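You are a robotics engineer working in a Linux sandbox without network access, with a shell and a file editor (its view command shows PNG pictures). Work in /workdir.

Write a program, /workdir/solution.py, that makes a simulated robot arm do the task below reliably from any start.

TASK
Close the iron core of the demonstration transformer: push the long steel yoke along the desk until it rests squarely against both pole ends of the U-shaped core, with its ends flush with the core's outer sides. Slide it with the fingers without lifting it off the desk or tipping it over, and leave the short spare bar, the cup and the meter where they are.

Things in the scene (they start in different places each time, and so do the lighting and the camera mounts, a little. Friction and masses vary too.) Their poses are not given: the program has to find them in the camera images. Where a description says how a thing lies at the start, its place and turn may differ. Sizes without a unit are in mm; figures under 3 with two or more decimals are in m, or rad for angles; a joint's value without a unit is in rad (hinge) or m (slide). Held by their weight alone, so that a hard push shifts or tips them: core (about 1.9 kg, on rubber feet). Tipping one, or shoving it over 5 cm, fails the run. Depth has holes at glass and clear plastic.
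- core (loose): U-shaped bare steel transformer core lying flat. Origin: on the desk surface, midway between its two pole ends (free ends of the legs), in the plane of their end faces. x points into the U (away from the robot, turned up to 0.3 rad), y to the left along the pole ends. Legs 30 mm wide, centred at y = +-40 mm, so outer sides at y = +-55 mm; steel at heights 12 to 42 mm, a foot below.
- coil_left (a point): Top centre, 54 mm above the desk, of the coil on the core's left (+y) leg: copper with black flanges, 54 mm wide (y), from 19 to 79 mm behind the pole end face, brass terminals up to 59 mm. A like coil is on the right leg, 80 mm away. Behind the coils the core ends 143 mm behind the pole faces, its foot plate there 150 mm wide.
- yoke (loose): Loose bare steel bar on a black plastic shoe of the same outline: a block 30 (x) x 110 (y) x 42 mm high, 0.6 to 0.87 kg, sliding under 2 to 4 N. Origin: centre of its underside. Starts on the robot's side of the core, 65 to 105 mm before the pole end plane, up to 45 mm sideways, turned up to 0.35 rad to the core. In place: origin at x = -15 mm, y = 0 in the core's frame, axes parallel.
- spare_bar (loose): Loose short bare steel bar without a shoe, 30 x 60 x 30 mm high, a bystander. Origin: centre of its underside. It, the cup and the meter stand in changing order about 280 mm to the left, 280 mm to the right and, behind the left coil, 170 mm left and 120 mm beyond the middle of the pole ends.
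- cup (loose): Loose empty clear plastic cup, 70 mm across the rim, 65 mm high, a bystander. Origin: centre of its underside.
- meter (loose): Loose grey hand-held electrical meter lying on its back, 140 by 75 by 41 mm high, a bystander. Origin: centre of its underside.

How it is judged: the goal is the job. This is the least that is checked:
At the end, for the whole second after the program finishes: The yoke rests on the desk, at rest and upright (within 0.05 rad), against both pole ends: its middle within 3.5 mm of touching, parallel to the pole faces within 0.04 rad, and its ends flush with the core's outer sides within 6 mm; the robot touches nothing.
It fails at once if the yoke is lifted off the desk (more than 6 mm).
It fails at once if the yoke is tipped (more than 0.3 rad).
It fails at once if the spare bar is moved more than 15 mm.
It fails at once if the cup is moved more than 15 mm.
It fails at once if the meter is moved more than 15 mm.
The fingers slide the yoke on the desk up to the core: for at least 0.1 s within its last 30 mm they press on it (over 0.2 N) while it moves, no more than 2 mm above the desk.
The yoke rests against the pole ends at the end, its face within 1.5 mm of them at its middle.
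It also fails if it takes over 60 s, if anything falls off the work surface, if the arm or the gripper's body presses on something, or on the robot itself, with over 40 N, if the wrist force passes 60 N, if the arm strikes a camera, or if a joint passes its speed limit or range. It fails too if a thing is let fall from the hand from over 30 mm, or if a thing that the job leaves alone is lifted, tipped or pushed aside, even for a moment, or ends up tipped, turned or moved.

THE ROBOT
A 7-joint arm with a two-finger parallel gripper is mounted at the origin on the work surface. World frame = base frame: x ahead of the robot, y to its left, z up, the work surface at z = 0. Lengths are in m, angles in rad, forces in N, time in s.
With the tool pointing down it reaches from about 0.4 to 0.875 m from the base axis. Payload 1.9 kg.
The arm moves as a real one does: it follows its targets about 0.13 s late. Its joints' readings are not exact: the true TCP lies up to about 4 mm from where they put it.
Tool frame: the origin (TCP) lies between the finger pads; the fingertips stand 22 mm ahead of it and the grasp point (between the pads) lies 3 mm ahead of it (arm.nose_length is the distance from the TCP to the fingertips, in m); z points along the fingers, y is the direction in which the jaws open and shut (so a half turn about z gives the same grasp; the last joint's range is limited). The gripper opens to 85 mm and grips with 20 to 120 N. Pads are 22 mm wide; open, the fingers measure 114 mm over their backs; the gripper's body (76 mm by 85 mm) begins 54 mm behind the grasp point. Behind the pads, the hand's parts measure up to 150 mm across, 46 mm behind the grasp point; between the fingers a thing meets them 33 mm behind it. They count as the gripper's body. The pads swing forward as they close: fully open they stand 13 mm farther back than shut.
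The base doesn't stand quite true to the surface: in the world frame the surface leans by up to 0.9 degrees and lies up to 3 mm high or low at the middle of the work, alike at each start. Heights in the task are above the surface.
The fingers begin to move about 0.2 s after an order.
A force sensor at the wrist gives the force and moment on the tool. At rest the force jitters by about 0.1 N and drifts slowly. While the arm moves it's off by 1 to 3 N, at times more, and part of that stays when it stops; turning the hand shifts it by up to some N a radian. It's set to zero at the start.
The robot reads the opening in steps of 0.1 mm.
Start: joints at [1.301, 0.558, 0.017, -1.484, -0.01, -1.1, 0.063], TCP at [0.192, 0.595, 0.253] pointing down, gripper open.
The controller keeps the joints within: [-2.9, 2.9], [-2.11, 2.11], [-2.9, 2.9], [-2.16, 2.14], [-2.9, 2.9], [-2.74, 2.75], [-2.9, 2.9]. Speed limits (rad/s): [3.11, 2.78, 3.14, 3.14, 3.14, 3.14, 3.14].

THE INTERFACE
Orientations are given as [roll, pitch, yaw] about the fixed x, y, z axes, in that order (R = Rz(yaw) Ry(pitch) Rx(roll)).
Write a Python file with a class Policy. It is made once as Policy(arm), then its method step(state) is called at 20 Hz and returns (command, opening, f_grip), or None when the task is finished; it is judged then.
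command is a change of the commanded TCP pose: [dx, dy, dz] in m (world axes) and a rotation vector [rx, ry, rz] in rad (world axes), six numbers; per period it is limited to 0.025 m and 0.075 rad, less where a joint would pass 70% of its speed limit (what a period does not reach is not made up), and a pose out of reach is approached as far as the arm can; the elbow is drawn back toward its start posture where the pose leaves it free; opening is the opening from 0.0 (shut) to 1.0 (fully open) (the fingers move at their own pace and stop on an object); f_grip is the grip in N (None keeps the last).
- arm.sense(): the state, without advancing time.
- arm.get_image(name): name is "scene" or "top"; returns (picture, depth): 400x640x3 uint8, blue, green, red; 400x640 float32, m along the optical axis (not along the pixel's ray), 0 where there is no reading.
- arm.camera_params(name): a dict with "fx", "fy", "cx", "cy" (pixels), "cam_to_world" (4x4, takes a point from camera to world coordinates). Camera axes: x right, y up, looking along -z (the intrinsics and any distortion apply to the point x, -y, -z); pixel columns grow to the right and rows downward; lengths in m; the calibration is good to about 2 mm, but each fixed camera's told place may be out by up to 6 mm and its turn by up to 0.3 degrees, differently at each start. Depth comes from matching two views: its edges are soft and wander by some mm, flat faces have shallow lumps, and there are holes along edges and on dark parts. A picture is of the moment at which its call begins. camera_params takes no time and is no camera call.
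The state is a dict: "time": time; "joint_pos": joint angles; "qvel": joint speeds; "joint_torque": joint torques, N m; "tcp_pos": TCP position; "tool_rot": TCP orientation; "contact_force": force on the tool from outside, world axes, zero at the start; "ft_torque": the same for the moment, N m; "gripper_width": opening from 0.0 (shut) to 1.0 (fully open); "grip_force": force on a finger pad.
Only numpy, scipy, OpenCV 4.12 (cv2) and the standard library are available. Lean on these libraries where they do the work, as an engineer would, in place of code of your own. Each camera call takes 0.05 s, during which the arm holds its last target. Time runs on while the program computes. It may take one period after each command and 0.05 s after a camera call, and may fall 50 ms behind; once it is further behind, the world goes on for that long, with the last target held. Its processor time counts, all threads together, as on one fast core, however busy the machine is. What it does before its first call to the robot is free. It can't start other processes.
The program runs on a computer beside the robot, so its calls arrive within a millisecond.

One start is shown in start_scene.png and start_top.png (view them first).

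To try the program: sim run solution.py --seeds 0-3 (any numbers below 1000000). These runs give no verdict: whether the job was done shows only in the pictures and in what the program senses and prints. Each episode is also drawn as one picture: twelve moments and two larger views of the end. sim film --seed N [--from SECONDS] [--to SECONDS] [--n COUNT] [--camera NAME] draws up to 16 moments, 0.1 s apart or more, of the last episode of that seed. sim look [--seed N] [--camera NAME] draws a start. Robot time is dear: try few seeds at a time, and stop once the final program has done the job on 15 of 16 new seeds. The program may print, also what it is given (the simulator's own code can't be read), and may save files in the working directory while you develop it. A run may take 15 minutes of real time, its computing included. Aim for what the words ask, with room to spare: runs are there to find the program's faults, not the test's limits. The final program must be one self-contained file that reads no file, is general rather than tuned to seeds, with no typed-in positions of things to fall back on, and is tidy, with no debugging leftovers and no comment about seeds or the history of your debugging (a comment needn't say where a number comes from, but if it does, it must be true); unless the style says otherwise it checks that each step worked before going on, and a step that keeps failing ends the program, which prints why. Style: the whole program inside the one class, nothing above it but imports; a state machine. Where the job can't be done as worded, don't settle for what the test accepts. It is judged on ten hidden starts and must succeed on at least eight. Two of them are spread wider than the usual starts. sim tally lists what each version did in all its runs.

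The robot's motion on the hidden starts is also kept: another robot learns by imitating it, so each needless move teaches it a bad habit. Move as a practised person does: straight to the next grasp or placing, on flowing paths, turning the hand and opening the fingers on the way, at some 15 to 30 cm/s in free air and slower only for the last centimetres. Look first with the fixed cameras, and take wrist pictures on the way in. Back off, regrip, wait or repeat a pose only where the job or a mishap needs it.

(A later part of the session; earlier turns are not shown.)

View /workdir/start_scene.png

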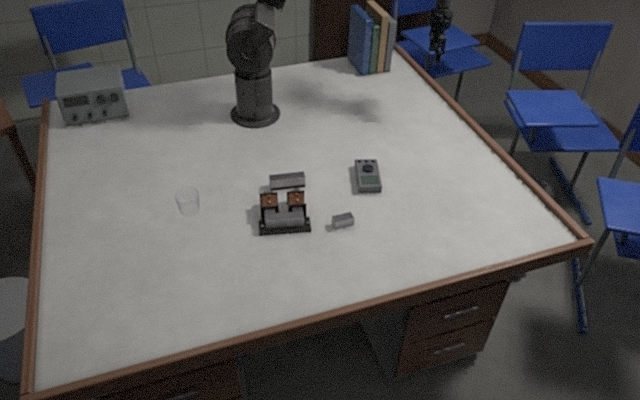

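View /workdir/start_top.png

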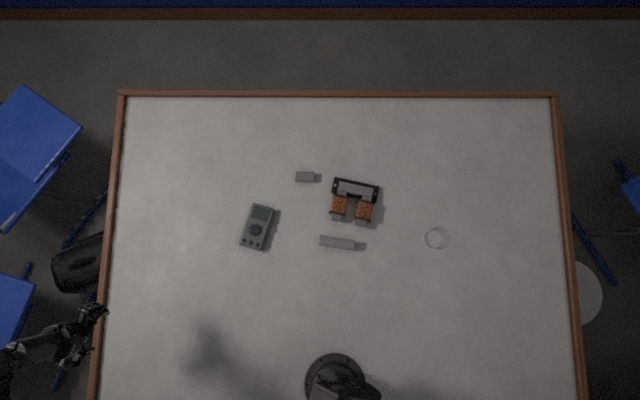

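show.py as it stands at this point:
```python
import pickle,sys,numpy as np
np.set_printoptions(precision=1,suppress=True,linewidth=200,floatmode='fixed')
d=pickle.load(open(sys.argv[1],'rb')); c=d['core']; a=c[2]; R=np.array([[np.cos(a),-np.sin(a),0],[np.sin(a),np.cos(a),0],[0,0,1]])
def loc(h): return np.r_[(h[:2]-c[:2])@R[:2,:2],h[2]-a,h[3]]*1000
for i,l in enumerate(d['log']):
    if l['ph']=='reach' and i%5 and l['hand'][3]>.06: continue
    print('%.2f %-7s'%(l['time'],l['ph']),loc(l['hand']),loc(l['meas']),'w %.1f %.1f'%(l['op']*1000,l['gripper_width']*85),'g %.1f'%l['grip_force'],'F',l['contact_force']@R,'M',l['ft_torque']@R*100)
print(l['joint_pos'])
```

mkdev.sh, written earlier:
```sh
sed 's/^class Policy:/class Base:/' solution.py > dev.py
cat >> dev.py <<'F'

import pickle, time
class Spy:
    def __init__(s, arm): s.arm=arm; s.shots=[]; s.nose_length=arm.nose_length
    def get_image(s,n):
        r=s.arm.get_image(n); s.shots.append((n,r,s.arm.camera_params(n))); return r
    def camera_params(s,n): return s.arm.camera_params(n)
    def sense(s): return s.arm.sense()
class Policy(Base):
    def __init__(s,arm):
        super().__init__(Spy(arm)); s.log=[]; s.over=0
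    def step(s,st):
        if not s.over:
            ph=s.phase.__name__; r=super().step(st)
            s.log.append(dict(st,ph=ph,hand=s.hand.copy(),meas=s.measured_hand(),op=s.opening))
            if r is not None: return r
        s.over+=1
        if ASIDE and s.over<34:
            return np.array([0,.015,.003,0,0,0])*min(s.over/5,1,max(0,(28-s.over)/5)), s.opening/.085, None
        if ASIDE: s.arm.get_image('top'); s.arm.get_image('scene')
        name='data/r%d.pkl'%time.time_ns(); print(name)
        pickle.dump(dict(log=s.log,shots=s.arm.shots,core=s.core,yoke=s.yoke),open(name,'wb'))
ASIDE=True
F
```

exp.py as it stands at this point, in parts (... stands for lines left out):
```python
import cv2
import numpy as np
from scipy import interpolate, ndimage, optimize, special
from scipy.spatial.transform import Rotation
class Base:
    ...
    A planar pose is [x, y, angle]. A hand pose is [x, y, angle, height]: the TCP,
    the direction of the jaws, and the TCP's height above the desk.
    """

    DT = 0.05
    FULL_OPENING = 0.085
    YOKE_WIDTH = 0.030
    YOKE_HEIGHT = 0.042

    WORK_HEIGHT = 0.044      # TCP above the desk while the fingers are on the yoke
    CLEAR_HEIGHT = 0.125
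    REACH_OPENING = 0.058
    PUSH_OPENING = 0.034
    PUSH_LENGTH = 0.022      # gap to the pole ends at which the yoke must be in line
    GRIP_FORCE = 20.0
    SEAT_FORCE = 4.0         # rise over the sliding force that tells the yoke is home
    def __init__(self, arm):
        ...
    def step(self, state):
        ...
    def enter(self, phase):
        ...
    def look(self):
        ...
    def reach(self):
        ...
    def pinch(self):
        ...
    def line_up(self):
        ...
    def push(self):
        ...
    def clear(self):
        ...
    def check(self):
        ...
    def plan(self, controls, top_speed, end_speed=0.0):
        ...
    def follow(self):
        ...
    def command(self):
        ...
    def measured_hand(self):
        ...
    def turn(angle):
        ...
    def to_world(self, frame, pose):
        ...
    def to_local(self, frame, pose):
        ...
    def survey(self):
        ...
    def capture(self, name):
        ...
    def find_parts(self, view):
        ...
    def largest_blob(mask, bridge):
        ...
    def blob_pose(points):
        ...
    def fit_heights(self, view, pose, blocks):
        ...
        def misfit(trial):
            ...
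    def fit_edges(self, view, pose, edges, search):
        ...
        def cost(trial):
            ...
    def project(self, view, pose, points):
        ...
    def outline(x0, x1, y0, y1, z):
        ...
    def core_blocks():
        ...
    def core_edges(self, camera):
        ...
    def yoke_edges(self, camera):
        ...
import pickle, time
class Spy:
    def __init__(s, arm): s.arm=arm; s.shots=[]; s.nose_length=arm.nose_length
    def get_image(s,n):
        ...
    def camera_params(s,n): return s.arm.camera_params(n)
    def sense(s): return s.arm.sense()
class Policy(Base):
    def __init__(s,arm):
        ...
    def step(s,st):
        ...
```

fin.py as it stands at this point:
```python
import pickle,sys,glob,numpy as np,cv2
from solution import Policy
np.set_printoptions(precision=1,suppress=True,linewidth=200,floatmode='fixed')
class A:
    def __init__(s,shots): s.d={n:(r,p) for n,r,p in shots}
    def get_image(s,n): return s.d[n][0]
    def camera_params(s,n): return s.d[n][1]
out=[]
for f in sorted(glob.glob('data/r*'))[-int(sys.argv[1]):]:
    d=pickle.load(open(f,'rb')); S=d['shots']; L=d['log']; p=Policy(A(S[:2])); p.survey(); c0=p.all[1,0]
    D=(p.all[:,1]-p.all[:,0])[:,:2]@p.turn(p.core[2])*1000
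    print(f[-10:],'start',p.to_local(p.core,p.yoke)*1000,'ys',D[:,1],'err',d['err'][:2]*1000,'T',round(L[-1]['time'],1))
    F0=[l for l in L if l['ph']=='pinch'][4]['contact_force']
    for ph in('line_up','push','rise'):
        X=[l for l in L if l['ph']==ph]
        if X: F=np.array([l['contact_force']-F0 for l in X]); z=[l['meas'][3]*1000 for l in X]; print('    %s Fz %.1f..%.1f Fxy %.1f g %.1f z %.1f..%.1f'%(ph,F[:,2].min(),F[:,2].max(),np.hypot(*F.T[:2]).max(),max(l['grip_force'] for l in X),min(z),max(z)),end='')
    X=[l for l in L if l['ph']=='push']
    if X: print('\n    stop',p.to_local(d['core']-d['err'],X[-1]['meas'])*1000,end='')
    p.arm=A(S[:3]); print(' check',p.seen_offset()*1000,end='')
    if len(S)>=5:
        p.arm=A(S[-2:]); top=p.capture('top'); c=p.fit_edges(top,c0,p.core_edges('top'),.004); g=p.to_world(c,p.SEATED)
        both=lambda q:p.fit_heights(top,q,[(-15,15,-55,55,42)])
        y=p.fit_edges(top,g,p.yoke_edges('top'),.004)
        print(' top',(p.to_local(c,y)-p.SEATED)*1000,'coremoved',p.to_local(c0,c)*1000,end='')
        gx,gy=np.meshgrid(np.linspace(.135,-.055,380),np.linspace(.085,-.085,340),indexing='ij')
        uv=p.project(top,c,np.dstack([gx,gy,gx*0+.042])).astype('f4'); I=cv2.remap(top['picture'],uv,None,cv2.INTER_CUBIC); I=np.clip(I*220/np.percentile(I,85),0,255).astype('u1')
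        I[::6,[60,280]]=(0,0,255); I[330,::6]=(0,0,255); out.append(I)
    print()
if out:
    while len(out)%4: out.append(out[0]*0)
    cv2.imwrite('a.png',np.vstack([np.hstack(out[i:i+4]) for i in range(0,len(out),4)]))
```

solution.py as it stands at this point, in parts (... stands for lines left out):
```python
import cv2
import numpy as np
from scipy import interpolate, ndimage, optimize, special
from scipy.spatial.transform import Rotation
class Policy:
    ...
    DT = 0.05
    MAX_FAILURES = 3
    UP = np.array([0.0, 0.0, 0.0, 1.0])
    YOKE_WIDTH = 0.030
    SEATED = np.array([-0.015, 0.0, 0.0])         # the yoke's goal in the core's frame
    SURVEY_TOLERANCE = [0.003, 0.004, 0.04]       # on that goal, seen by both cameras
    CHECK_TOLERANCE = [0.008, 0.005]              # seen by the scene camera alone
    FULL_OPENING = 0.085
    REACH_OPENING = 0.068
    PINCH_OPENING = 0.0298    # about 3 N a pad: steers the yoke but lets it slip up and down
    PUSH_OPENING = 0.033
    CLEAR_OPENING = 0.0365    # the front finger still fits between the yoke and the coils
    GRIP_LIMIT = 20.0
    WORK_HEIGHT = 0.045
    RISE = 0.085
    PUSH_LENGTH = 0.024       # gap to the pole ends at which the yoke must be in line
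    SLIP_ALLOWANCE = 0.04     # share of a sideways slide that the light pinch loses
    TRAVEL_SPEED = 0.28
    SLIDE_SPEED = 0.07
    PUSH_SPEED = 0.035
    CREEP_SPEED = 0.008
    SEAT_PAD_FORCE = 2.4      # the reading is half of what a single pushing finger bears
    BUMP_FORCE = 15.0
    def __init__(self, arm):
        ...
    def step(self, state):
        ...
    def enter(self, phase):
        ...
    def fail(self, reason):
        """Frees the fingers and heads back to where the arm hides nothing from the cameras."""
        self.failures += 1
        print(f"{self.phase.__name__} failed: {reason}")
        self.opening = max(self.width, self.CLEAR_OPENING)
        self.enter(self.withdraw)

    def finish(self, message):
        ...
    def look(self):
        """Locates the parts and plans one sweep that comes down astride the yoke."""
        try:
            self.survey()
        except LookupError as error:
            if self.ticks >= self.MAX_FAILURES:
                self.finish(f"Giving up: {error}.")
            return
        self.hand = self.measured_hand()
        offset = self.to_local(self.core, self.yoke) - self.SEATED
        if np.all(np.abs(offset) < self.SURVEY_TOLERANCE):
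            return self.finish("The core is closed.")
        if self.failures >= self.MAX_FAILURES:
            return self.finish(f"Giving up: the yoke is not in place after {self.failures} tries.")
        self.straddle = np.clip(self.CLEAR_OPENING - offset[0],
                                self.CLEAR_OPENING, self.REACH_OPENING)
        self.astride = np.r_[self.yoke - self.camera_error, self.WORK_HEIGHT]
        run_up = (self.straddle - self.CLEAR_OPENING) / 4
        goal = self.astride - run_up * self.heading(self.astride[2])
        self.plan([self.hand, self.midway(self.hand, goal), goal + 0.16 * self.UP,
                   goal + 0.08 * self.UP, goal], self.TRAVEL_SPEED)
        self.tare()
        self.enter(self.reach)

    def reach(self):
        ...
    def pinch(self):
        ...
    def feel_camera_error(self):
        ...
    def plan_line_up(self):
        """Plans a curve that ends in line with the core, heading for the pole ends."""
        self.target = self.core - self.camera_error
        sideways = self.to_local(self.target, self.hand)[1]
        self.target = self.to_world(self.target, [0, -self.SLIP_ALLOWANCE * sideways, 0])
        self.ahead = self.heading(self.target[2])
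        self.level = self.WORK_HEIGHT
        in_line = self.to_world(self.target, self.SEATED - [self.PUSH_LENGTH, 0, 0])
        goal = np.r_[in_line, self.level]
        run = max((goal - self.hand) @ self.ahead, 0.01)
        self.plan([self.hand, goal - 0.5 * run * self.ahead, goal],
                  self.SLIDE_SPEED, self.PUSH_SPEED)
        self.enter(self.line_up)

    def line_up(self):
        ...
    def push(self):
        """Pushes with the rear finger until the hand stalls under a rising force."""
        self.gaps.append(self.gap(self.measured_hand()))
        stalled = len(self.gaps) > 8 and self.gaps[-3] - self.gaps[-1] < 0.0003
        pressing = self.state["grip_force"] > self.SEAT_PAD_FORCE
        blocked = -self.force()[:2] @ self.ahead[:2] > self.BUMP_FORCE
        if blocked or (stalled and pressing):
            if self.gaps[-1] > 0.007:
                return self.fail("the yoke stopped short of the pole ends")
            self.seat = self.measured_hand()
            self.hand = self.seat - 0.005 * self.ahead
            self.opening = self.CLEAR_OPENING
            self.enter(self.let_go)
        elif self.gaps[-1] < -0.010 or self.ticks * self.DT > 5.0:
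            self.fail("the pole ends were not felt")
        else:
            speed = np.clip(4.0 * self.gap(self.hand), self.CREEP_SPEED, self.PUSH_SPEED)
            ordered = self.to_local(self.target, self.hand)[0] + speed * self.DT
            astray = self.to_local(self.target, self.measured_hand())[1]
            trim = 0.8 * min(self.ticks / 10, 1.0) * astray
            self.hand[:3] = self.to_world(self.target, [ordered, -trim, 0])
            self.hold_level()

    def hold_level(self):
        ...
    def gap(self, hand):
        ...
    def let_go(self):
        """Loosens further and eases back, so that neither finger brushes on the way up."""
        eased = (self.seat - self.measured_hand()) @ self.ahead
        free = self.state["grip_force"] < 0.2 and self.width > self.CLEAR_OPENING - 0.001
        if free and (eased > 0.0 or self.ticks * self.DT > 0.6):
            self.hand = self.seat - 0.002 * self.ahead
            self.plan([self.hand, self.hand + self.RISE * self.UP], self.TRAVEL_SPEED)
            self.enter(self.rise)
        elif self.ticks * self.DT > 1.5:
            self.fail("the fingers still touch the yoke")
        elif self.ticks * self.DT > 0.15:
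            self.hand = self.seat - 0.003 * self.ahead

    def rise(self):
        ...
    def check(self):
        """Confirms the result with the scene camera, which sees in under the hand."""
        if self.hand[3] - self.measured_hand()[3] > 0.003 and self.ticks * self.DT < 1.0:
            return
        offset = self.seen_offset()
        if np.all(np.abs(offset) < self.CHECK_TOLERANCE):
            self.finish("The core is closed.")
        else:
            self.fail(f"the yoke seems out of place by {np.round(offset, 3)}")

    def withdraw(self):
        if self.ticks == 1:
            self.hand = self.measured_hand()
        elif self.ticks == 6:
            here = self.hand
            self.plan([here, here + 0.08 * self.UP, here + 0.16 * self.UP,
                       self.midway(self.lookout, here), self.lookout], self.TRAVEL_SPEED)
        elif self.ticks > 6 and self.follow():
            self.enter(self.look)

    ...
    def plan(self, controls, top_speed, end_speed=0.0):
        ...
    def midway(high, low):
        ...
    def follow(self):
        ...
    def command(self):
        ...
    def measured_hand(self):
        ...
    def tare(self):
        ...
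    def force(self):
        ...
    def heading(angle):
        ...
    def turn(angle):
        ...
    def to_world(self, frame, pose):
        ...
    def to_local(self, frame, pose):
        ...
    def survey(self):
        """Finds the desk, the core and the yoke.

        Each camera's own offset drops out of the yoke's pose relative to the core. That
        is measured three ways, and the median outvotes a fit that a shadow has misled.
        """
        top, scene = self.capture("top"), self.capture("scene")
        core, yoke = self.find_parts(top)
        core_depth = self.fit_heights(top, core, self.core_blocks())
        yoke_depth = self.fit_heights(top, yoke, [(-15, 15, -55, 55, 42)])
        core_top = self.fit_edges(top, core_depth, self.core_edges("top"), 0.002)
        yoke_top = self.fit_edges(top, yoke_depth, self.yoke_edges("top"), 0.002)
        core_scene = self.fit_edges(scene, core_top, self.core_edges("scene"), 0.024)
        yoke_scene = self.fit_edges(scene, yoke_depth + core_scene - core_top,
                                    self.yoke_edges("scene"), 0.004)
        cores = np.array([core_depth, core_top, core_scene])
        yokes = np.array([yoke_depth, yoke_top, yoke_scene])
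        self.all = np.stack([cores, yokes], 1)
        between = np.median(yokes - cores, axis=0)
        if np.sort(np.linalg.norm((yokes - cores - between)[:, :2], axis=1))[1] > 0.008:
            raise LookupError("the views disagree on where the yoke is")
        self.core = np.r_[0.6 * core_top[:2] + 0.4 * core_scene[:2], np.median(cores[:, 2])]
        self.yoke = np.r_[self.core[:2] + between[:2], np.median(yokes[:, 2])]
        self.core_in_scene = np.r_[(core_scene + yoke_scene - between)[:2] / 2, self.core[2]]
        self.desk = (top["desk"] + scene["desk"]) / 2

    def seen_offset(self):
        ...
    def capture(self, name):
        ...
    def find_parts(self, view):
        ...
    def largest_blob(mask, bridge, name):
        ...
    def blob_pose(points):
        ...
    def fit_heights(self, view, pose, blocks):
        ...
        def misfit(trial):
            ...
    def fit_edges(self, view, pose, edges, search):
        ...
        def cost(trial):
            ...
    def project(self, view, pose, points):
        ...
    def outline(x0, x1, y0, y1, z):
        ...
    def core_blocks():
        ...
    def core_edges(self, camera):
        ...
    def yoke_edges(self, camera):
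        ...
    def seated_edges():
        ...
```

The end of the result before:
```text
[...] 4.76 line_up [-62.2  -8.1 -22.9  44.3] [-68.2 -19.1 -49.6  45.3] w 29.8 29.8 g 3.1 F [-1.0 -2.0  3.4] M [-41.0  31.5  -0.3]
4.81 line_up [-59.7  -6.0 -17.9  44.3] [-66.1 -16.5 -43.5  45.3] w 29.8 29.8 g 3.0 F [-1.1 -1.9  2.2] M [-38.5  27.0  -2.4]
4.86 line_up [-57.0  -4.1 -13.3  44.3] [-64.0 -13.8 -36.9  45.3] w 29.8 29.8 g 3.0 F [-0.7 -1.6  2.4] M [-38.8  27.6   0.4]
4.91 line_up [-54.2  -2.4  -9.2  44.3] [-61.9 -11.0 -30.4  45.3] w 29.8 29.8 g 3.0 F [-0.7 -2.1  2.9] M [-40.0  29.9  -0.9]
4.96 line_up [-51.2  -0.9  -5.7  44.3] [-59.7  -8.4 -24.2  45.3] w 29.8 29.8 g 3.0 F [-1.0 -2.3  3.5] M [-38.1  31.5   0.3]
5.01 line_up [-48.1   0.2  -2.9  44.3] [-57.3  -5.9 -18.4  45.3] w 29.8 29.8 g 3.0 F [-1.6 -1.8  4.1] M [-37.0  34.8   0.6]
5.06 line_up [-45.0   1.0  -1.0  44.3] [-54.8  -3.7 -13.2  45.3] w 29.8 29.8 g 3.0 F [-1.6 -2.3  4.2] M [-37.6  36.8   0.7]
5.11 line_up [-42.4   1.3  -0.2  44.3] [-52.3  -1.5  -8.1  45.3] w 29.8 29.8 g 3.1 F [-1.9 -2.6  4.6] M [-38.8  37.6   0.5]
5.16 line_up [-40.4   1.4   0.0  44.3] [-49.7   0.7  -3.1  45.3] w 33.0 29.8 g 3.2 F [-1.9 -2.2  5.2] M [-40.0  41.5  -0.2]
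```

```bash
cd /workdir; python3 - <<'E'
s=open('solution.py').read()
def rep(a,b):
    global s
    assert s.count(a)==1,a
    s=s.replace(a,b)
rep("        self.all = np.stack([cores, yokes], 1)\n","")
rep("    YOKE_HEIGHT = 0.042\n","") if "YOKE_HEIGHT" in s else 0
rep('''            self.plan([self.hand, self.hand + self.RISE * self.UP], self.TRAVEL_SPEED)
''','''            # The arm drifts backward as it rises, so the path leans a little forward.
            above = self.hand + self.RISE * self.UP + 0.004 * self.ahead
            self.plan([self.hand, above], self.TRAVEL_SPEED)
''')
rep('''        if np.all(np.abs(offset) < self.CHECK_TOLERANCE):
            self.finish("The core is closed.")
        else:
            self.fail(f"the yoke seems out of place by {np.round(offset, 3)}")
''','''        seen = f"the yoke is seen {1000 * offset[0]:+.1f}, {1000 * offset[1]:+.1f} mm from its goal"
        if np.all(np.abs(offset) < self.CHECK_TOLERANCE):
            self.finish(f"The core is closed: the pole ends were felt, and {seen}.")
        else:
            self.fail(seen)
''')
rep('''        """Pushes with the rear finger until the hand stalls under a rising force."""''','''        """Pushes along the core's centre line until the hand stalls under a rising force."""''')
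rep('''    def withdraw(self):
''','''    def withdraw(self):
        """Gives the fingers time to open, then sweeps up and back to the lookout."""
''')
rep("        self.opening = max(self.width, self.CLEAR_OPENING)\n","        self.opening = max(self.width, self.CLEAR_OPENING)\n        self.hand = self.measured_hand()\n")
rep('''        if self.ticks == 1:
            self.hand = self.measured_hand()
        elif self.ticks == 6:''','''        if self.ticks == 6:''')
open('solution.py','w').write(s)
E
sed -i 's/^from solution import Policy/exec(open("solution.py").read().replace("        between = np","        self.all = np.stack([cores, yokes], 1)\\n        between = np"))/' fin.py
sh mkdev.sh
python3 - <<'E'
s=open('dev.py').read()
open('exp.py','w').write(s.replace("[0, -self.SLIP_ALLOWANCE * sideways, 0]","[0, -self.SLIP_ALLOWANCE * sideways+0.008*(self.failures==0), 0]"))
open('exp2.py','w').write(s.replace("np.r_[self.yoke - self.camera_error, self.WORK_HEIGHT]","np.r_[self.yoke - self.camera_error+[-.022*(self.failures==0),0,0], self.WORK_HEIGHT]"))
E
sim run exp.py --seeds 16-17 | grep -v -e drawn -e printed; python3 fin.py 2;  sim run exp2.py --seeds 18 | grep -v -e drawn -e printed; python3 fin.py 1; sim run dev.py --seeds 20-27 | grep -v -e drawn -e printed -e data;  python3 fin.py 8
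```

View /workdir/a.png

```text
seed 16: ran (32.94 s, 0.44 s of it while the program computed)
  peaks (forces smoothed over 0.04 s; joint_speed as a share of its limit): {'wrist_N': 18.04, 'joint_speed': 0.7}
    check failed: the yoke is seen +3.5, +10.4 mm from its goal
    reach failed: the fingers met something on the way
    reach failed: the fingers met something on the way
    Giving up: the yoke is not in place after 3 tries.
    data/r1799219219475866590.pkl
seed 17: ran (23.12 s, 0.22 s of it while the program computed)
  peaks (forces smoothed over 0.04 s; joint_speed as a share of its limit): {'wrist_N': 20.92, 'joint_speed': 0.23}
    check failed: the yoke is seen +2.4, +8.8 mm from its goal
    The core is closed: the pole ends were felt, and the yoke is seen +5.2, +2.4 mm from its goal.
    data/r1799219215136728936.pkl
2 run
728936.pkl start [-96.5  -9.0  83.0] ys [-11.1  -7.0  -8.8] err [-5.9  0.2] T 20.0
    line_up Fz -5.0..20.6 Fxy 10.9 g 10.6 z 43.5..47.3    push Fz -3.9..8.3 Fxy 6.5 g 4.1 z 42.4..45.5    rise Fz -1.9..0.6 Fxy 1.0 g 0.8 z 42.4..125.8
    stop [-15.4  -1.0  -2.7] check [2.4 8.8] top [-3.6  3.9 -0.0] coremoved [ 1.8  0.9 -3.8]
866590.pkl start [-79.3 -43.1 245.6] ys [-43.4 -40.5 -43.1] err [0.4 0.1] T 29.7
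    line_up Fz -1.0..8.6 Fxy 4.6 g 4.7 z 45.2..45.8    push Fz -1.5..7.0 Fxy 5.2 g 3.4 z 45.0..45.7    rise Fz -1.1..1.0 Fxy 1.7 g 0.0 z 45.2..126.8
    stop [-12.0   9.8   7.6] check [ 3.5 10.4] top [ 0.4  4.1 -2.8] coremoved [-0.3  0.4 -4.2]
seed 18: stopped at 2.95 s: the force at the wrist passed 60 N (2.95 s, 0.1 s of it while the program computed)
  peaks (forces smoothed over 0.04 s; joint_speed as a share of its limit): {'wrist_N': 69.8, 'joint_speed': 0.19}
1 run
866590.pkl start [-79.3 -43.1 245.6] ys [-43.4 -40.5 -43.1] err [0.4 0.1] T 29.7
    line_up Fz -1.0..8.6 Fxy 4.6 g 4.7 z 45.2..45.8    push Fz -1.5..7.0 Fxy 5.2 g 3.4 z 45.0..45.7    rise Fz -1.1..1.0 Fxy 1.7 g 0.0 z 45.2..126.8
    stop [-12.0   9.8   7.6] check [ 3.5 10.4] top [ 0.4  4.1 -2.8] coremoved [-0.3  0.4 -4.2]
seed 20: ran (11.32 s, 0.12 s of it while the program computed)
  peaks (forces smoothed over 0.04 s; joint_speed as a share of its limit): {'wrist_N': 10.25, 'joint_speed': 0.28}
    The core is closed: the pole ends were felt, and the yoke is seen +3.5, +2.4 mm from its goal.
seed 21: ran (11.37 s, 0.12 s of it while the program computed)
  peaks (forces smoothed over 0.04 s; joint_speed as a share of its limit): {'wrist_N': 11.0, 'joint_speed': 0.19}
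    The core is closed: the pole ends were felt, and the yoke is seen +4.8, -1.6 mm from its goal.
seed 22: ran (11.76 s, 0.11 s of it while the program computed)
  peaks (forces smoothed over 0.04 s; joint_speed as a share of its limit): {'wrist_N': 8.84, 'joint_speed': 0.25}
    The core is closed: the pole ends were felt, and the yoke is seen +2.9, -2.2 mm from its goal.
seed 23: ran (11.47 s, 0.12 s of it while the program computed)
  peaks (forces smoothed over 0.04 s; joint_speed as a share of its limit): {'wrist_N': 7.66, 'joint_speed': 0.18}
    The core is closed: the pole ends were felt, and the yoke is seen +5.1, -2.8 mm from its goal.
seed 24: ran (11.87 s, 0.12 s of it while the program computed)
  peaks (forces smoothed over 0.04 s; joint_speed as a share of its limit): {'wrist_N': 9.34, 'joint_speed': 0.2}
    The core is closed: the pole ends were felt, and the yoke is seen +3.0, -1.4 mm from its goal.
seed 25: ran (12.01 s, 0.11 s of it while the program computed)
  peaks (forces smoothed over 0.04 s; joint_speed as a share of its limit): {'wrist_N': 9.66, 'joint_speed': 0.24}
    The core is closed: the pole ends were felt, and the yoke is seen +3.5, +0.3 mm from its goal.
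seed 26: ran (11.76 s, 0.11 s of it while the program computed)
  peaks (forces smoothed over 0.04 s; joint_speed as a share of its limit): {'wrist_N': 10.88, 'joint_speed': 0.2}
    The core is closed: the pole ends were felt, and the yoke is seen +1.3, +0.4 mm from its goal.
seed 27: ran (10.67 s, 0.12 s of it while the program computed)
  peaks (forces smoothed over 0.04 s; joint_speed as a share of its limit): {'wrist_N': 10.69, 'joint_speed': 0.17}
    The core is closed: the pole ends were felt, and the yoke is seen +5.1, -3.9 mm from its goal.
8 run
841122.pkl start [ -78.7   30.6 -194.1] ys [32.1 30.6 30.5] err [ 0.7 -0.3] T 8.4
    line_up Fz -4.7..5.8 Fxy 3.9 g 4.3 z 45.3..45.7    push Fz -1.6..6.5 Fxy 6.2 g 3.1 z 45.1..45.4    rise Fz -1.2..0.2 Fxy 1.4 g 0.0 z 44.8..126.2
    stop [-11.7  -1.0   0.2] check [ 5.1 -2.8] top [ 0.3  1.5 -3.9] coremoved [-0.2  0.1  0.2]
484067.pkl start [ -77.9   41.4 -256.0] ys [44.1 41.4 40.4] err [ 1.1 -0.6] T 8.3
    line_up Fz -6.5..6.1 Fxy 3.4 g 3.2 z 44.0..46.7    push Fz -1.7..11.5 Fxy 8.6 g 5.5 z 44.2..46.4    rise Fz -2.2..0.6 Fxy 1.3 g 0.9 z 44.5..125.2
    stop [-13.1  -1.2   2.5] check [ 4.8 -1.6] top [-0.3 -1.1 12.2] coremoved [-0.4 -0.1  1.2]
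895986.pkl start [-87.7 -38.6 333.2] ys [-39.8 -38.6 -35.7] err [0.3 0.1] T 8.2
    line_up Fz -0.7..7.2 Fxy 3.5 g 3.7 z 45.5..45.8    push Fz -2.4..6.4 Fxy 4.5 g 3.4 z 45.3..46.1    rise Fz -1.7..0.0 Fxy 2.0 g 0.0 z 45.6..126.3
    stop [-14.8   1.5  -0.8] check [3.5 2.4] top [0.3 1.7 5.8] coremoved [ 0.0  0.6 -5.5]
908362.pkl start [-87.2  42.1 235.5] ys [43.3 42.1 40.4] err [-0.3 -0.1] T 8.7
    line_up Fz -3.8..5.6 Fxy 3.0 g 3.3 z 45.2..45.8    push Fz -0.9..3.8 Fxy 7.0 g 3.2 z 45.3..45.7    rise Fz -0.5..1.2 Fxy 1.3 g 0.0 z 45.0..126.6
    stop [-10.9  -1.7  -0.2] check [ 2.9 -2.2] top [ 0.4 -1.7 18.6] coremoved [-0.3 -0.2  1.5]
647623.pkl start [ -66.1   28.6 -218.5] ys [27.3 30.4 28.6] err [ 1.1 -0.4] T 7.6
    line_up Fz -6.0..8.8 Fxy 3.9 g 5.2 z 44.6..45.6    push Fz -1.8..9.5 Fxy 8.2 g 5.5 z 44.3..45.0    rise Fz -1.6..0.7 Fxy 1.3 g 0.0 z 44.2..125.5
    stop [-16.6  -0.7   2.4] check [ 5.1 -3.9] top [ 0.2 -1.5  3.9] coremoved [-0.3 -0.6  5.5]
934458.pkl start [ -81.2    4.6 -289.8] ys [4.6 6.0 3.7] err [ 0.2 -0.0] T 8.8
    line_up Fz 0.6..7.0 Fxy 3.6 g 3.5 z 45.5..45.7    push Fz -2.0..6.1 Fxy 6.5 g 3.2 z 45.3..45.5    rise Fz -1.5..0.1 Fxy 1.0 g 0.0 z 45.1..126.4
    stop [-10.6   0.5   2.9] check [ 3.0 -1.4] top [-0.2  2.4 17.6] coremoved [-0.2 -0.0  0.9]
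459200.pkl start [-103.9  -26.4  212.7] ys [-27.2 -25.5 -26.4] err [-1.0 -0.1] T 8.9
    line_up Fz -4.7..5.9 Fxy 3.7 g 3.8 z 45.2..45.8    push Fz -4.3..5.3 Fxy 5.4 g 4.2 z 45.1..45.4    rise Fz -1.2..0.7 Fxy 1.1 g 0.0 z 44.6..126.3
    stop [-11.4   1.2  -0.4] check [3.5 0.3] top [0.7 2.0 0.9] coremoved [-0.3  0.0  0.5]
513201.pkl start [ -71.8    4.7 -239.7] ys [4.7 7.2 2.6] err [-2.0  0.2] T 8.7
    line_up Fz 2.2..9.1 Fxy 4.6 g 4.8 z 45.6..45.9    push Fz -2.4..6.6 Fxy 7.8 g 3.7 z 45.2..45.6    rise Fz -2.1..0.4 Fxy 0.7 g 0.5 z 44.9..126.9
    stop [-11.5   0.3   2.4] check [1.3 0.4] top [-1.0  0.2 -6.2] coremoved [-0.1  0.6 -7.3]
```

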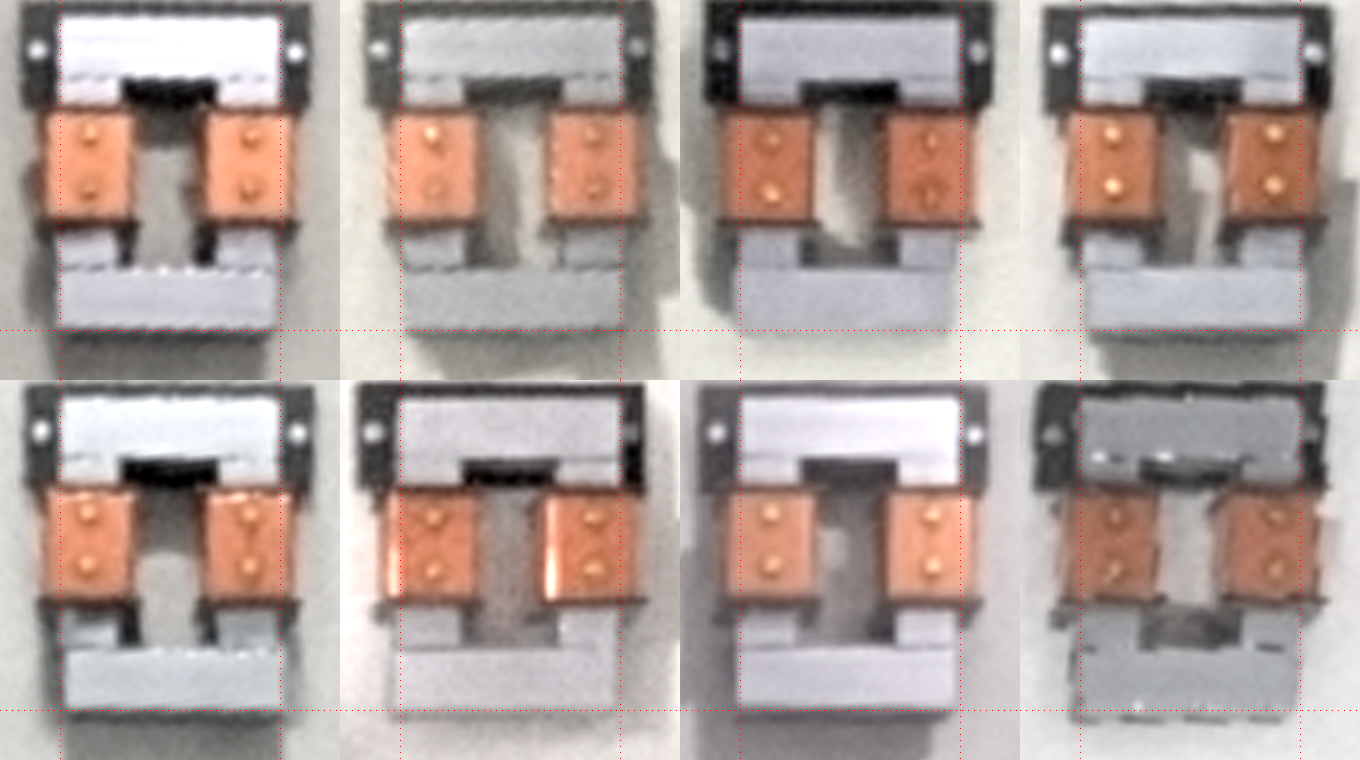

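```bash
cd /workdir; python3 show.py data/r*866590.pkl | grep -B4 -A1 -m1 "^1[4-9].*withdraw" | cut -c1-150;  python3 show.py data/r*866590.pkl | grep look | cut -c1-60; python3 show.py data/r*728936.pkl | grep "^1[5-9]" | awk 'NR%2'| cut -c1-150; cat > seat.py <<'E'
import pickle,glob,numpy as np
exec(open("solution.py").read().replace("        between = np","        self.all = np.stack([cores, yokes], 1)\n        between = np"))
np.set_printoptions(precision=1,suppress=True,linewidth=200,formatter={'float':'{:5.1f}'.format})
class A:
    def __init__(s,shots): s.d={n:(r,p) for n,r,p in shots}
    def get_image(s,n): return s.d[n][0]
    def camera_params(s,n): return s.d[n][1]
for f in sorted(glob.glob('data/r*')):
    S=pickle.load(open(f,'rb'))['shots']
    if len(S)<4: continue
    p=Policy(A(S[-2:]))
    try: p.survey()
    except LookupError as e: print(e); continue
    D=(p.all[:,1]-p.all[:,0]); print(f[-10:],(p.to_local(p.core,p.yoke)-p.SEATED)*1000,(D[:,:2]@p.turn(p.core[2])*1000+[15,0]).T.ravel(),D[:,2]*1000)
E
python3 seat.py
```

```text
17.12 reach   [-12.9  12.0   1.0  48.4] [-11.8  12.6  -0.1  62.5] w 36.5 36.6 g 0.2 F [-0.0 -0.1 -0.1] M [0.5 2.4 1.2]
17.17 reach   [-12.9  12.0   1.0  46.5] [-11.7  12.5   0.5  58.4] w 36.5 36.4 g 2.9 F [-5.2 -0.4  5.6] M [-4.5 79.5  4.4]
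17.22 reach   [-12.9  12.0   1.0  45.5] [-11.6  12.3   0.6  55.1] w 36.5 36.4 g 5.2 F [-9.7 -0.7 10.7] M [ -8.4 140.7   6.4]
17.27 reach   [-11.5  12.0   0.6  52.5] [-11.5  12.0   0.6  52.5] w 36.5 36.4 g 6.5 F [-12.4  -1.1  13.2] M [ -6.5 177.6   8.5]
17.32 withdraw [-11.5  12.0   0.6  52.5] [-11.6  11.8   0.4  50.6] w 36.5 36.4 g 6.7 F [-12.5  -1.1  13.4] M [ -8.6 179.0   8.2]
17.37 withdraw [-11.5  12.0   0.6  52.5] [-11.7  11.7   0.5  50.2] w 36.5 36.4 g 5.5 F [-10.5  -0.9   8.9] M [-14.1 155.5   4.9]
0.00 look    [-463.9  656.4 -221.0  247.5] [-463.9  656.4 -2
13.21 look    [-460.6  654.5 -220.3  253.7] [-460.6  654.5 -
21.47 look    [-460.4  654.5 -220.4  253.5] [-460.4  654.5 -
29.69 look    [-460.4  654.5 -220.4  253.8] [-460.4  654.5 -
15.22 reach   [-73.3 191.8 -31.0 201.0] [-89.6 237.3 -38.6 216.9] w 36.5 36.6 g 0.0 F [-0.5  0.1 -0.6] M [-2.1 -2.3 -0.7]
15.72 reach   [-28.7  68.4  12.4 154.4] [-46.4 106.0  -2.2 177.7] w 36.5 36.6 g 0.0 F [-0.5 -0.5  0.2] M [-3.0 -2.4 -2.1]
16.22 reach   [-12.3   8.7  32.3  75.2] [-18.3  13.4  23.1 105.5] w 36.5 36.6 g 0.0 F [ 0.0 -0.6 -0.1] M [-3.6 -0.5  0.7]
16.42 reach   [-12.0   7.4  32.7  54.4] [-12.2   6.5  30.4  75.5] w 36.5 36.6 g 0.0 F [-0.1 -0.1  0.2] M [-0.7 -2.3  0.5]
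16.52 reach   [-12.0   7.4  32.7  48.4] [-10.2   6.7  33.8  63.8] w 36.5 36.6 g 0.8 F [-1.3 -0.4  1.1] M [ 0.2 16.7  0.9]
16.62 reach   [-12.0   7.4  32.7  45.5] [-10.3   6.5  35.1  55.6] w 36.5 36.4 g 3.7 F [-7.5 -1.0  7.2] M [-10.1 103.0   3.3]
16.72 pinch   [-12.0   7.4  32.7  45.0] [-10.5   6.2  35.5  50.3] w 33.5 36.4 g 3.4 F [-6.9 -0.9  6.9] M [-11.0  91.4   2.1]
16.82 pinch   [-12.0   7.4  32.7  45.0] [-10.5   6.2  35.8  48.0] w 29.8 36.4 g 3.7 F [-7.6 -0.8  7.4] M [-11.5  96.7   4.0]
16.92 pinch   [-12.0   7.4  32.7  45.0] [-10.5   6.2  36.0  47.6] w 29.8 36.4 g 4.2 F [-8.5 -0.7  9.5] M [ -4.6 109.9   4.4]
17.02 pinch   [-12.0   7.4  32.7  45.0] [-11.0   6.4  35.1  47.3] w 29.8 30.7 g 1.7 F [-4.0 -0.8  3.1] M [-17.4  66.3  -1.5]
17.12 line_up [-12.7   7.2  31.9  42.9] [-11.1   6.4  34.9  47.3] w 29.8 30.0 g 10.0 F [-10.8  -0.0  12.1] M [ -8.4 210.8 -13.1]
17.22 line_up [-17.8   5.7  25.4  42.9] [-11.1   6.4  34.9  47.3] w 29.8 30.0 g 10.4 F [-11.0   0.6  17.1] M [  4.9 215.7 -13.8]
17.32 line_up [-24.2   3.8  16.9  44.5] [-11.2   6.4  32.9  46.3] w 29.8 30.0 g 10.1 F [-1.3 -0.0 19.3] M [  3.5  24.3 -19.9]
17.42 line_up [-30.5   1.8   7.9  46.4] [-14.2   6.4  29.1  44.2] w 29.8 29.9 g 5.1 F [4.4 0.1 9.9] M [ -0.9 -85.5  -1.1]
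17.52 line_up [-33.1  -0.0   0.0  46.6] [-21.6   6.5  23.1  43.5] w 33.0 29.9 g 3.5 F [2.2 0.4 1.0] M [ -5.6 -41.5   0.4]
17.62 push    [-29.6  -1.0   0.0  45.1] [-28.9   5.9  14.8  44.3] w 33.0 29.8 g 1.8 F [-1.1  0.7 -3.4] M [12.4 -0.5 -0.7]
17.72 push    [-26.1  -0.9   0.0  43.4] [-30.7   2.6   7.7  45.4] w 33.0 29.8 g 2.1 F [-0.5  1.1 -3.0] M [ 9.9 -1.3 -1.2]
17.82 push    [-22.6  -0.3   0.0  42.5] [-31.0   0.6   4.4  45.5] w 33.0 33.0 g 0.0 F [ 0.1 -0.1  0.6] M [-2.3 -3.0  0.2]
17.92 push    [-19.1  -0.2   0.0  42.2] [-27.5   0.2   1.3  45.1] w 33.0 33.0 g 0.3 F [-2.0  0.3  0.4] M [ 0.2 14.0  0.8]
18.02 push    [-15.6  -0.1   0.0  42.4] [-22.7   0.1  -1.1  44.1] w 33.0 33.0 g 1.0 F [-2.0 -0.1  2.0] M [ 0.8 40.1  1.0]
18.12 push    [-12.7  -0.1   0.0  42.4] [-19.0   0.0  -3.3  43.3] w 33.0 33.0 g 1.1 F [-2.3  0.1  2.3] M [-0.8 42.0  1.7]
18.22 push    [-10.9  -0.1   0.0  41.8] [-15.5   0.0  -5.1  43.2] w 33.0 33.0 g 0.9 F [-2.2 -0.1  0.7] M [-0.9 32.3  2.6]
18.32 push    [-9.7 -0.1  0.0 41.1] [-12.8  -0.0  -6.4  43.1] w 33.0 33.0 g 1.0 F [-2.2  0.6  2.1] M [ 9.0 40.4  0.8]
18.42 push    [-8.9  0.5  0.0 41.3] [-10.9  -0.7  -4.3  42.7] w 33.0 33.0 g 1.0 F [-2.3  0.5  1.9] M [10.2 36.0 -0.4]
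18.52 push    [-8.1  0.7  0.0 41.7] [-10.0  -1.0  -4.0  42.4] w 33.0 33.0 g 1.0 F [-2.4  0.6  2.2] M [13.0 37.9  0.9]
18.62 push    [-7.3  0.7  0.0 41.6] [-9.6 -1.0 -3.1 42.4] w 33.0 33.0 g 1.9 F [-4.3 -2.0 -2.1] M [-40.3  66.2   7.9]
18.72 let_go  [-14.5  -0.7  -2.7  42.4] [-9.5 -0.6 -2.4 42.4] w 36.5 33.1 g 3.1 F [-6.8 -2.5  1.4] M [-49.0 112.0  10.3]
18.82 let_go  [-12.5  -0.7  -2.7  42.4] [-9.5 -0.9 -3.3 42.4] w 36.5 33.1 g 2.9 F [-6.3  2.9  1.4] M [ 51.7 101.8   0.5]
18.92 let_go  [-12.5  -0.7  -2.7  42.4] [-9.1 -1.4 -3.9 42.1] w 36.5 36.3 g 0.0 F [0.1 0.2 0.4] M [-1.1 -6.2  0.4]
19.02 let_go  [-11.5  -0.7  -2.7  42.4] [-9.9 -1.6 -4.4 42.1] w 36.5 36.6 g 0.0 F [-0.4  0.2  0.0] M [-0.9 -1.7  0.8]
19.12 rise    [-11.4  -0.7  -2.7  45.2] [-10.8  -1.6  -4.5  42.8] w 36.5 36.6 g 0.0 F [-0.4  0.0  0.0] M [-0.5 -1.0 -0.5]
19.22 rise    [-11.0  -0.7  -2.7  53.7] [-10.1  -1.1  -3.8  43.9] w 36.5 36.6 g 0.0 F [-0.3  0.1 -0.2] M [-1.4 -2.3  0.0]
19.32 rise    [-10.3  -0.7  -2.7  67.8] [-10.4  -0.6  -3.4  47.9] w 36.5 36.6 g 0.0 F [-0.4  0.4 -0.2] M [-2.7 -2.1  0.6]
19.42 rise    [-9.5 -0.7 -2.7 84.7] [-12.9   0.1  -3.1  57.1] w 36.5 36.6 g 0.0 F [-0.4 -0.1 -0.3] M [-0.1 -1.9 -0.8]
19.52 rise    [-8.9 -0.7 -2.7 98.8] [-15.0   0.5  -3.2  71.4] w 36.5 36.6 g 0.0 F [-0.7 -0.3  0.0] M [-1.6  1.9 -0.3]
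19.62 rise    [ -8.3  -0.7  -2.7 110.1] [-13.2   0.7  -3.0  87.8] w 36.5 36.6 g 0.0 F [0.1 0.3 0.6] M [-1.4 -1.8  0.0]
19.72 rise    [ -7.9  -0.7  -2.7 118.6] [-11.0   0.6  -2.9 101.9] w 36.5 36.6 g 0.0 F [0.0 0.7 0.3] M [ 2.0 -3.0 -1.3]
19.82 rise    [ -7.7  -0.7  -2.7 124.2] [ -9.3  -0.6  -4.2 112.9] w 36.5 36.6 g 0.0 F [-0.4  0.0  0.3] M [-0.4 -1.8 -0.7]
19.92 rise    [ -7.5  -0.7  -2.7 127.0] [ -8.5  -0.9  -4.1 120.6] w 36.5 36.6 g 0.0 F [-0.3 -0.3  0.1] M [-0.5 -1.3 -1.8]
958700.pkl [  1.0   0.6  -1.4] [  3.3   0.3   1.2  -1.2   0.8   1.4] [-36.8   7.8   1.4]
047411.pkl [  2.3   1.9  11.8] [  4.7  -0.8   2.0   2.4   1.2   3.3] [ 30.2 -12.6  11.8]
653502.pkl [  1.3   2.2  20.0] [  3.2  -0.0   1.3   2.4   2.2   2.1] [ 20.0  28.0 -35.9]
824933.pkl [  3.2   2.1  16.9] [  4.8   0.2   3.1   2.3   1.3   2.9] [ -9.9  38.5  -5.2]
887287.pkl [  2.0   3.8  -5.3] [  3.1   0.9   1.9   3.3   3.7   4.3] [-11.4  19.6 -15.7]
461911.pkl [  2.0  -0.8 -17.7] [  3.4  -0.2   2.3   0.3  -1.3  -1.9] [-45.6  -6.3 -14.4]
004392.pkl [  4.9  -2.9   5.8] [  4.9  -0.2   7.9  -2.9  -0.3  -3.7] [ -7.3   3.5  20.8]
445305.pkl [  3.4  -0.7  15.7] [  5.1   0.6   3.4  -1.0  -1.4  -0.4] [ 32.8  -1.4  21.9]
623573.pkl [  3.0   0.4   8.7] [  3.0   0.4   3.1   0.4   0.4   0.4] [  3.5   7.1  34.4]
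579134.pkl [  4.3   5.9 -47.7] [  4.3  -0.1   3.5   5.9   4.3  14.7] [-47.7 -18.1 -45.9]
957108.pkl [  4.7   0.1  -1.6] [  7.0   1.5   4.7  -1.1   0.6   0.1] [ -4.5  -5.8   6.2]
249229.pkl [  1.9   2.1  -5.2] [  3.4   0.6   2.3   2.3   2.1  -1.1] [ -9.3  -5.2  35.6]
202244.pkl [  3.3   1.9  -3.6] [  3.7   0.7   3.8   0.9   2.5   3.8] [-12.8  -4.7   8.8]
490996.pkl [  2.7  -3.0  13.9] [  4.1   0.3   3.1  -0.4  -3.7  -4.6] [  1.8   2.9  52.3]
321119.pkl [  3.6  -0.2 -14.3] [  3.6  -0.3   8.4  -0.2   1.2  -4.2] [-21.7  12.7 -12.0]
543681.pkl [  3.2  -1.6   5.4] [  3.2   0.6   3.2  -1.6  -0.7  -4.5] [ 21.3   1.3  44.6]
782538.pkl [  1.0   2.3 -57.5] [  4.1  -0.4   1.8   3.2   2.0  -0.4] [-50.1 -14.7 -87.6]
916880.pkl [  1.7   0.9  17.4] [  2.4   0.5   2.4   2.2   0.6  -1.8] [  0.1  17.4  71.3]
728936.pkl [  3.0   4.6  38.0] [  3.2   0.3   3.1   4.6   5.5   3.9] [ 39.0  18.7  84.2]
866590.pkl [  0.4  11.9  -2.7] [  0.6   0.4   2.9  10.6  11.9  13.1] [ -0.1  12.1  -2.7]
841122.pkl [  3.4  -0.7 -36.8] [  3.4   0.3   4.9  -0.7   1.4  -2.1] [-43.1  -8.5 -37.6]
484067.pkl [  3.7  -2.0  21.1] [  3.7  -0.1   4.1  -2.0  -1.1  -3.2] [ 60.4  19.1 -16.7]
895986.pkl [  2.3   2.8   7.0] [  3.5   0.4   2.3   2.8   1.8   3.8] [  5.9   6.2  11.3]
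908362.pkl [  1.8  -1.9  13.6] [  3.0   0.6   1.6  -1.7  -1.8  -4.2] [ 21.4  18.8 -11.1]
647623.pkl [  4.0  -2.6   1.8] [  4.0   0.1   4.9  -2.6  -1.6  -6.7] [  1.0   4.3  10.9]
934458.pkl [  1.2   2.3  23.2] [  3.0  -0.0   1.2   2.5   2.3   0.4] [ 21.4  16.6  58.9]
459200.pkl [  1.6   1.5  -9.0] [  1.6   0.8   2.9   1.5   2.3  -5.0] [-50.6   2.0  -7.2]
513201.pkl [  0.9   0.0 -17.5] [  3.9  -1.1   0.7  -0.4   0.4  -1.8] [-48.4  -9.5 -16.1]
Traceback (most recent call last):
  File "/workdir/show.py", line 7, in <module>
    print('%.2f %-7s'%(l['time'],l['ph']),loc(l['hand']),loc(l['meas']),'w %.1f %.1f'%(l['op']*1000,l['gripper_width']*85),'g %.1f'%l['grip_force'],'F',l['contact_force']@R,'M',l['ft_torque']@R*100)
    ~~~~~^^^^^^^^^^^^^^^^^^^^^^^^^^^^^^^^^^^^^^^^^^^^^^^^^^^^^^^^^^^^^^^^^^^^^^^^^^^^^^^^^^^^^^^^^^^^^^^^^^^^^^^^^^^^^^^^^^^^^^^^^^^^^^^^^^^^^^^^^^^^^^^^^^^^^^^^^^^^^^^^^^^^^^^^^^^^^^^^^^^^^^^^^^^^^
BrokenPipeError: [Errno 32] Broken pipe
```

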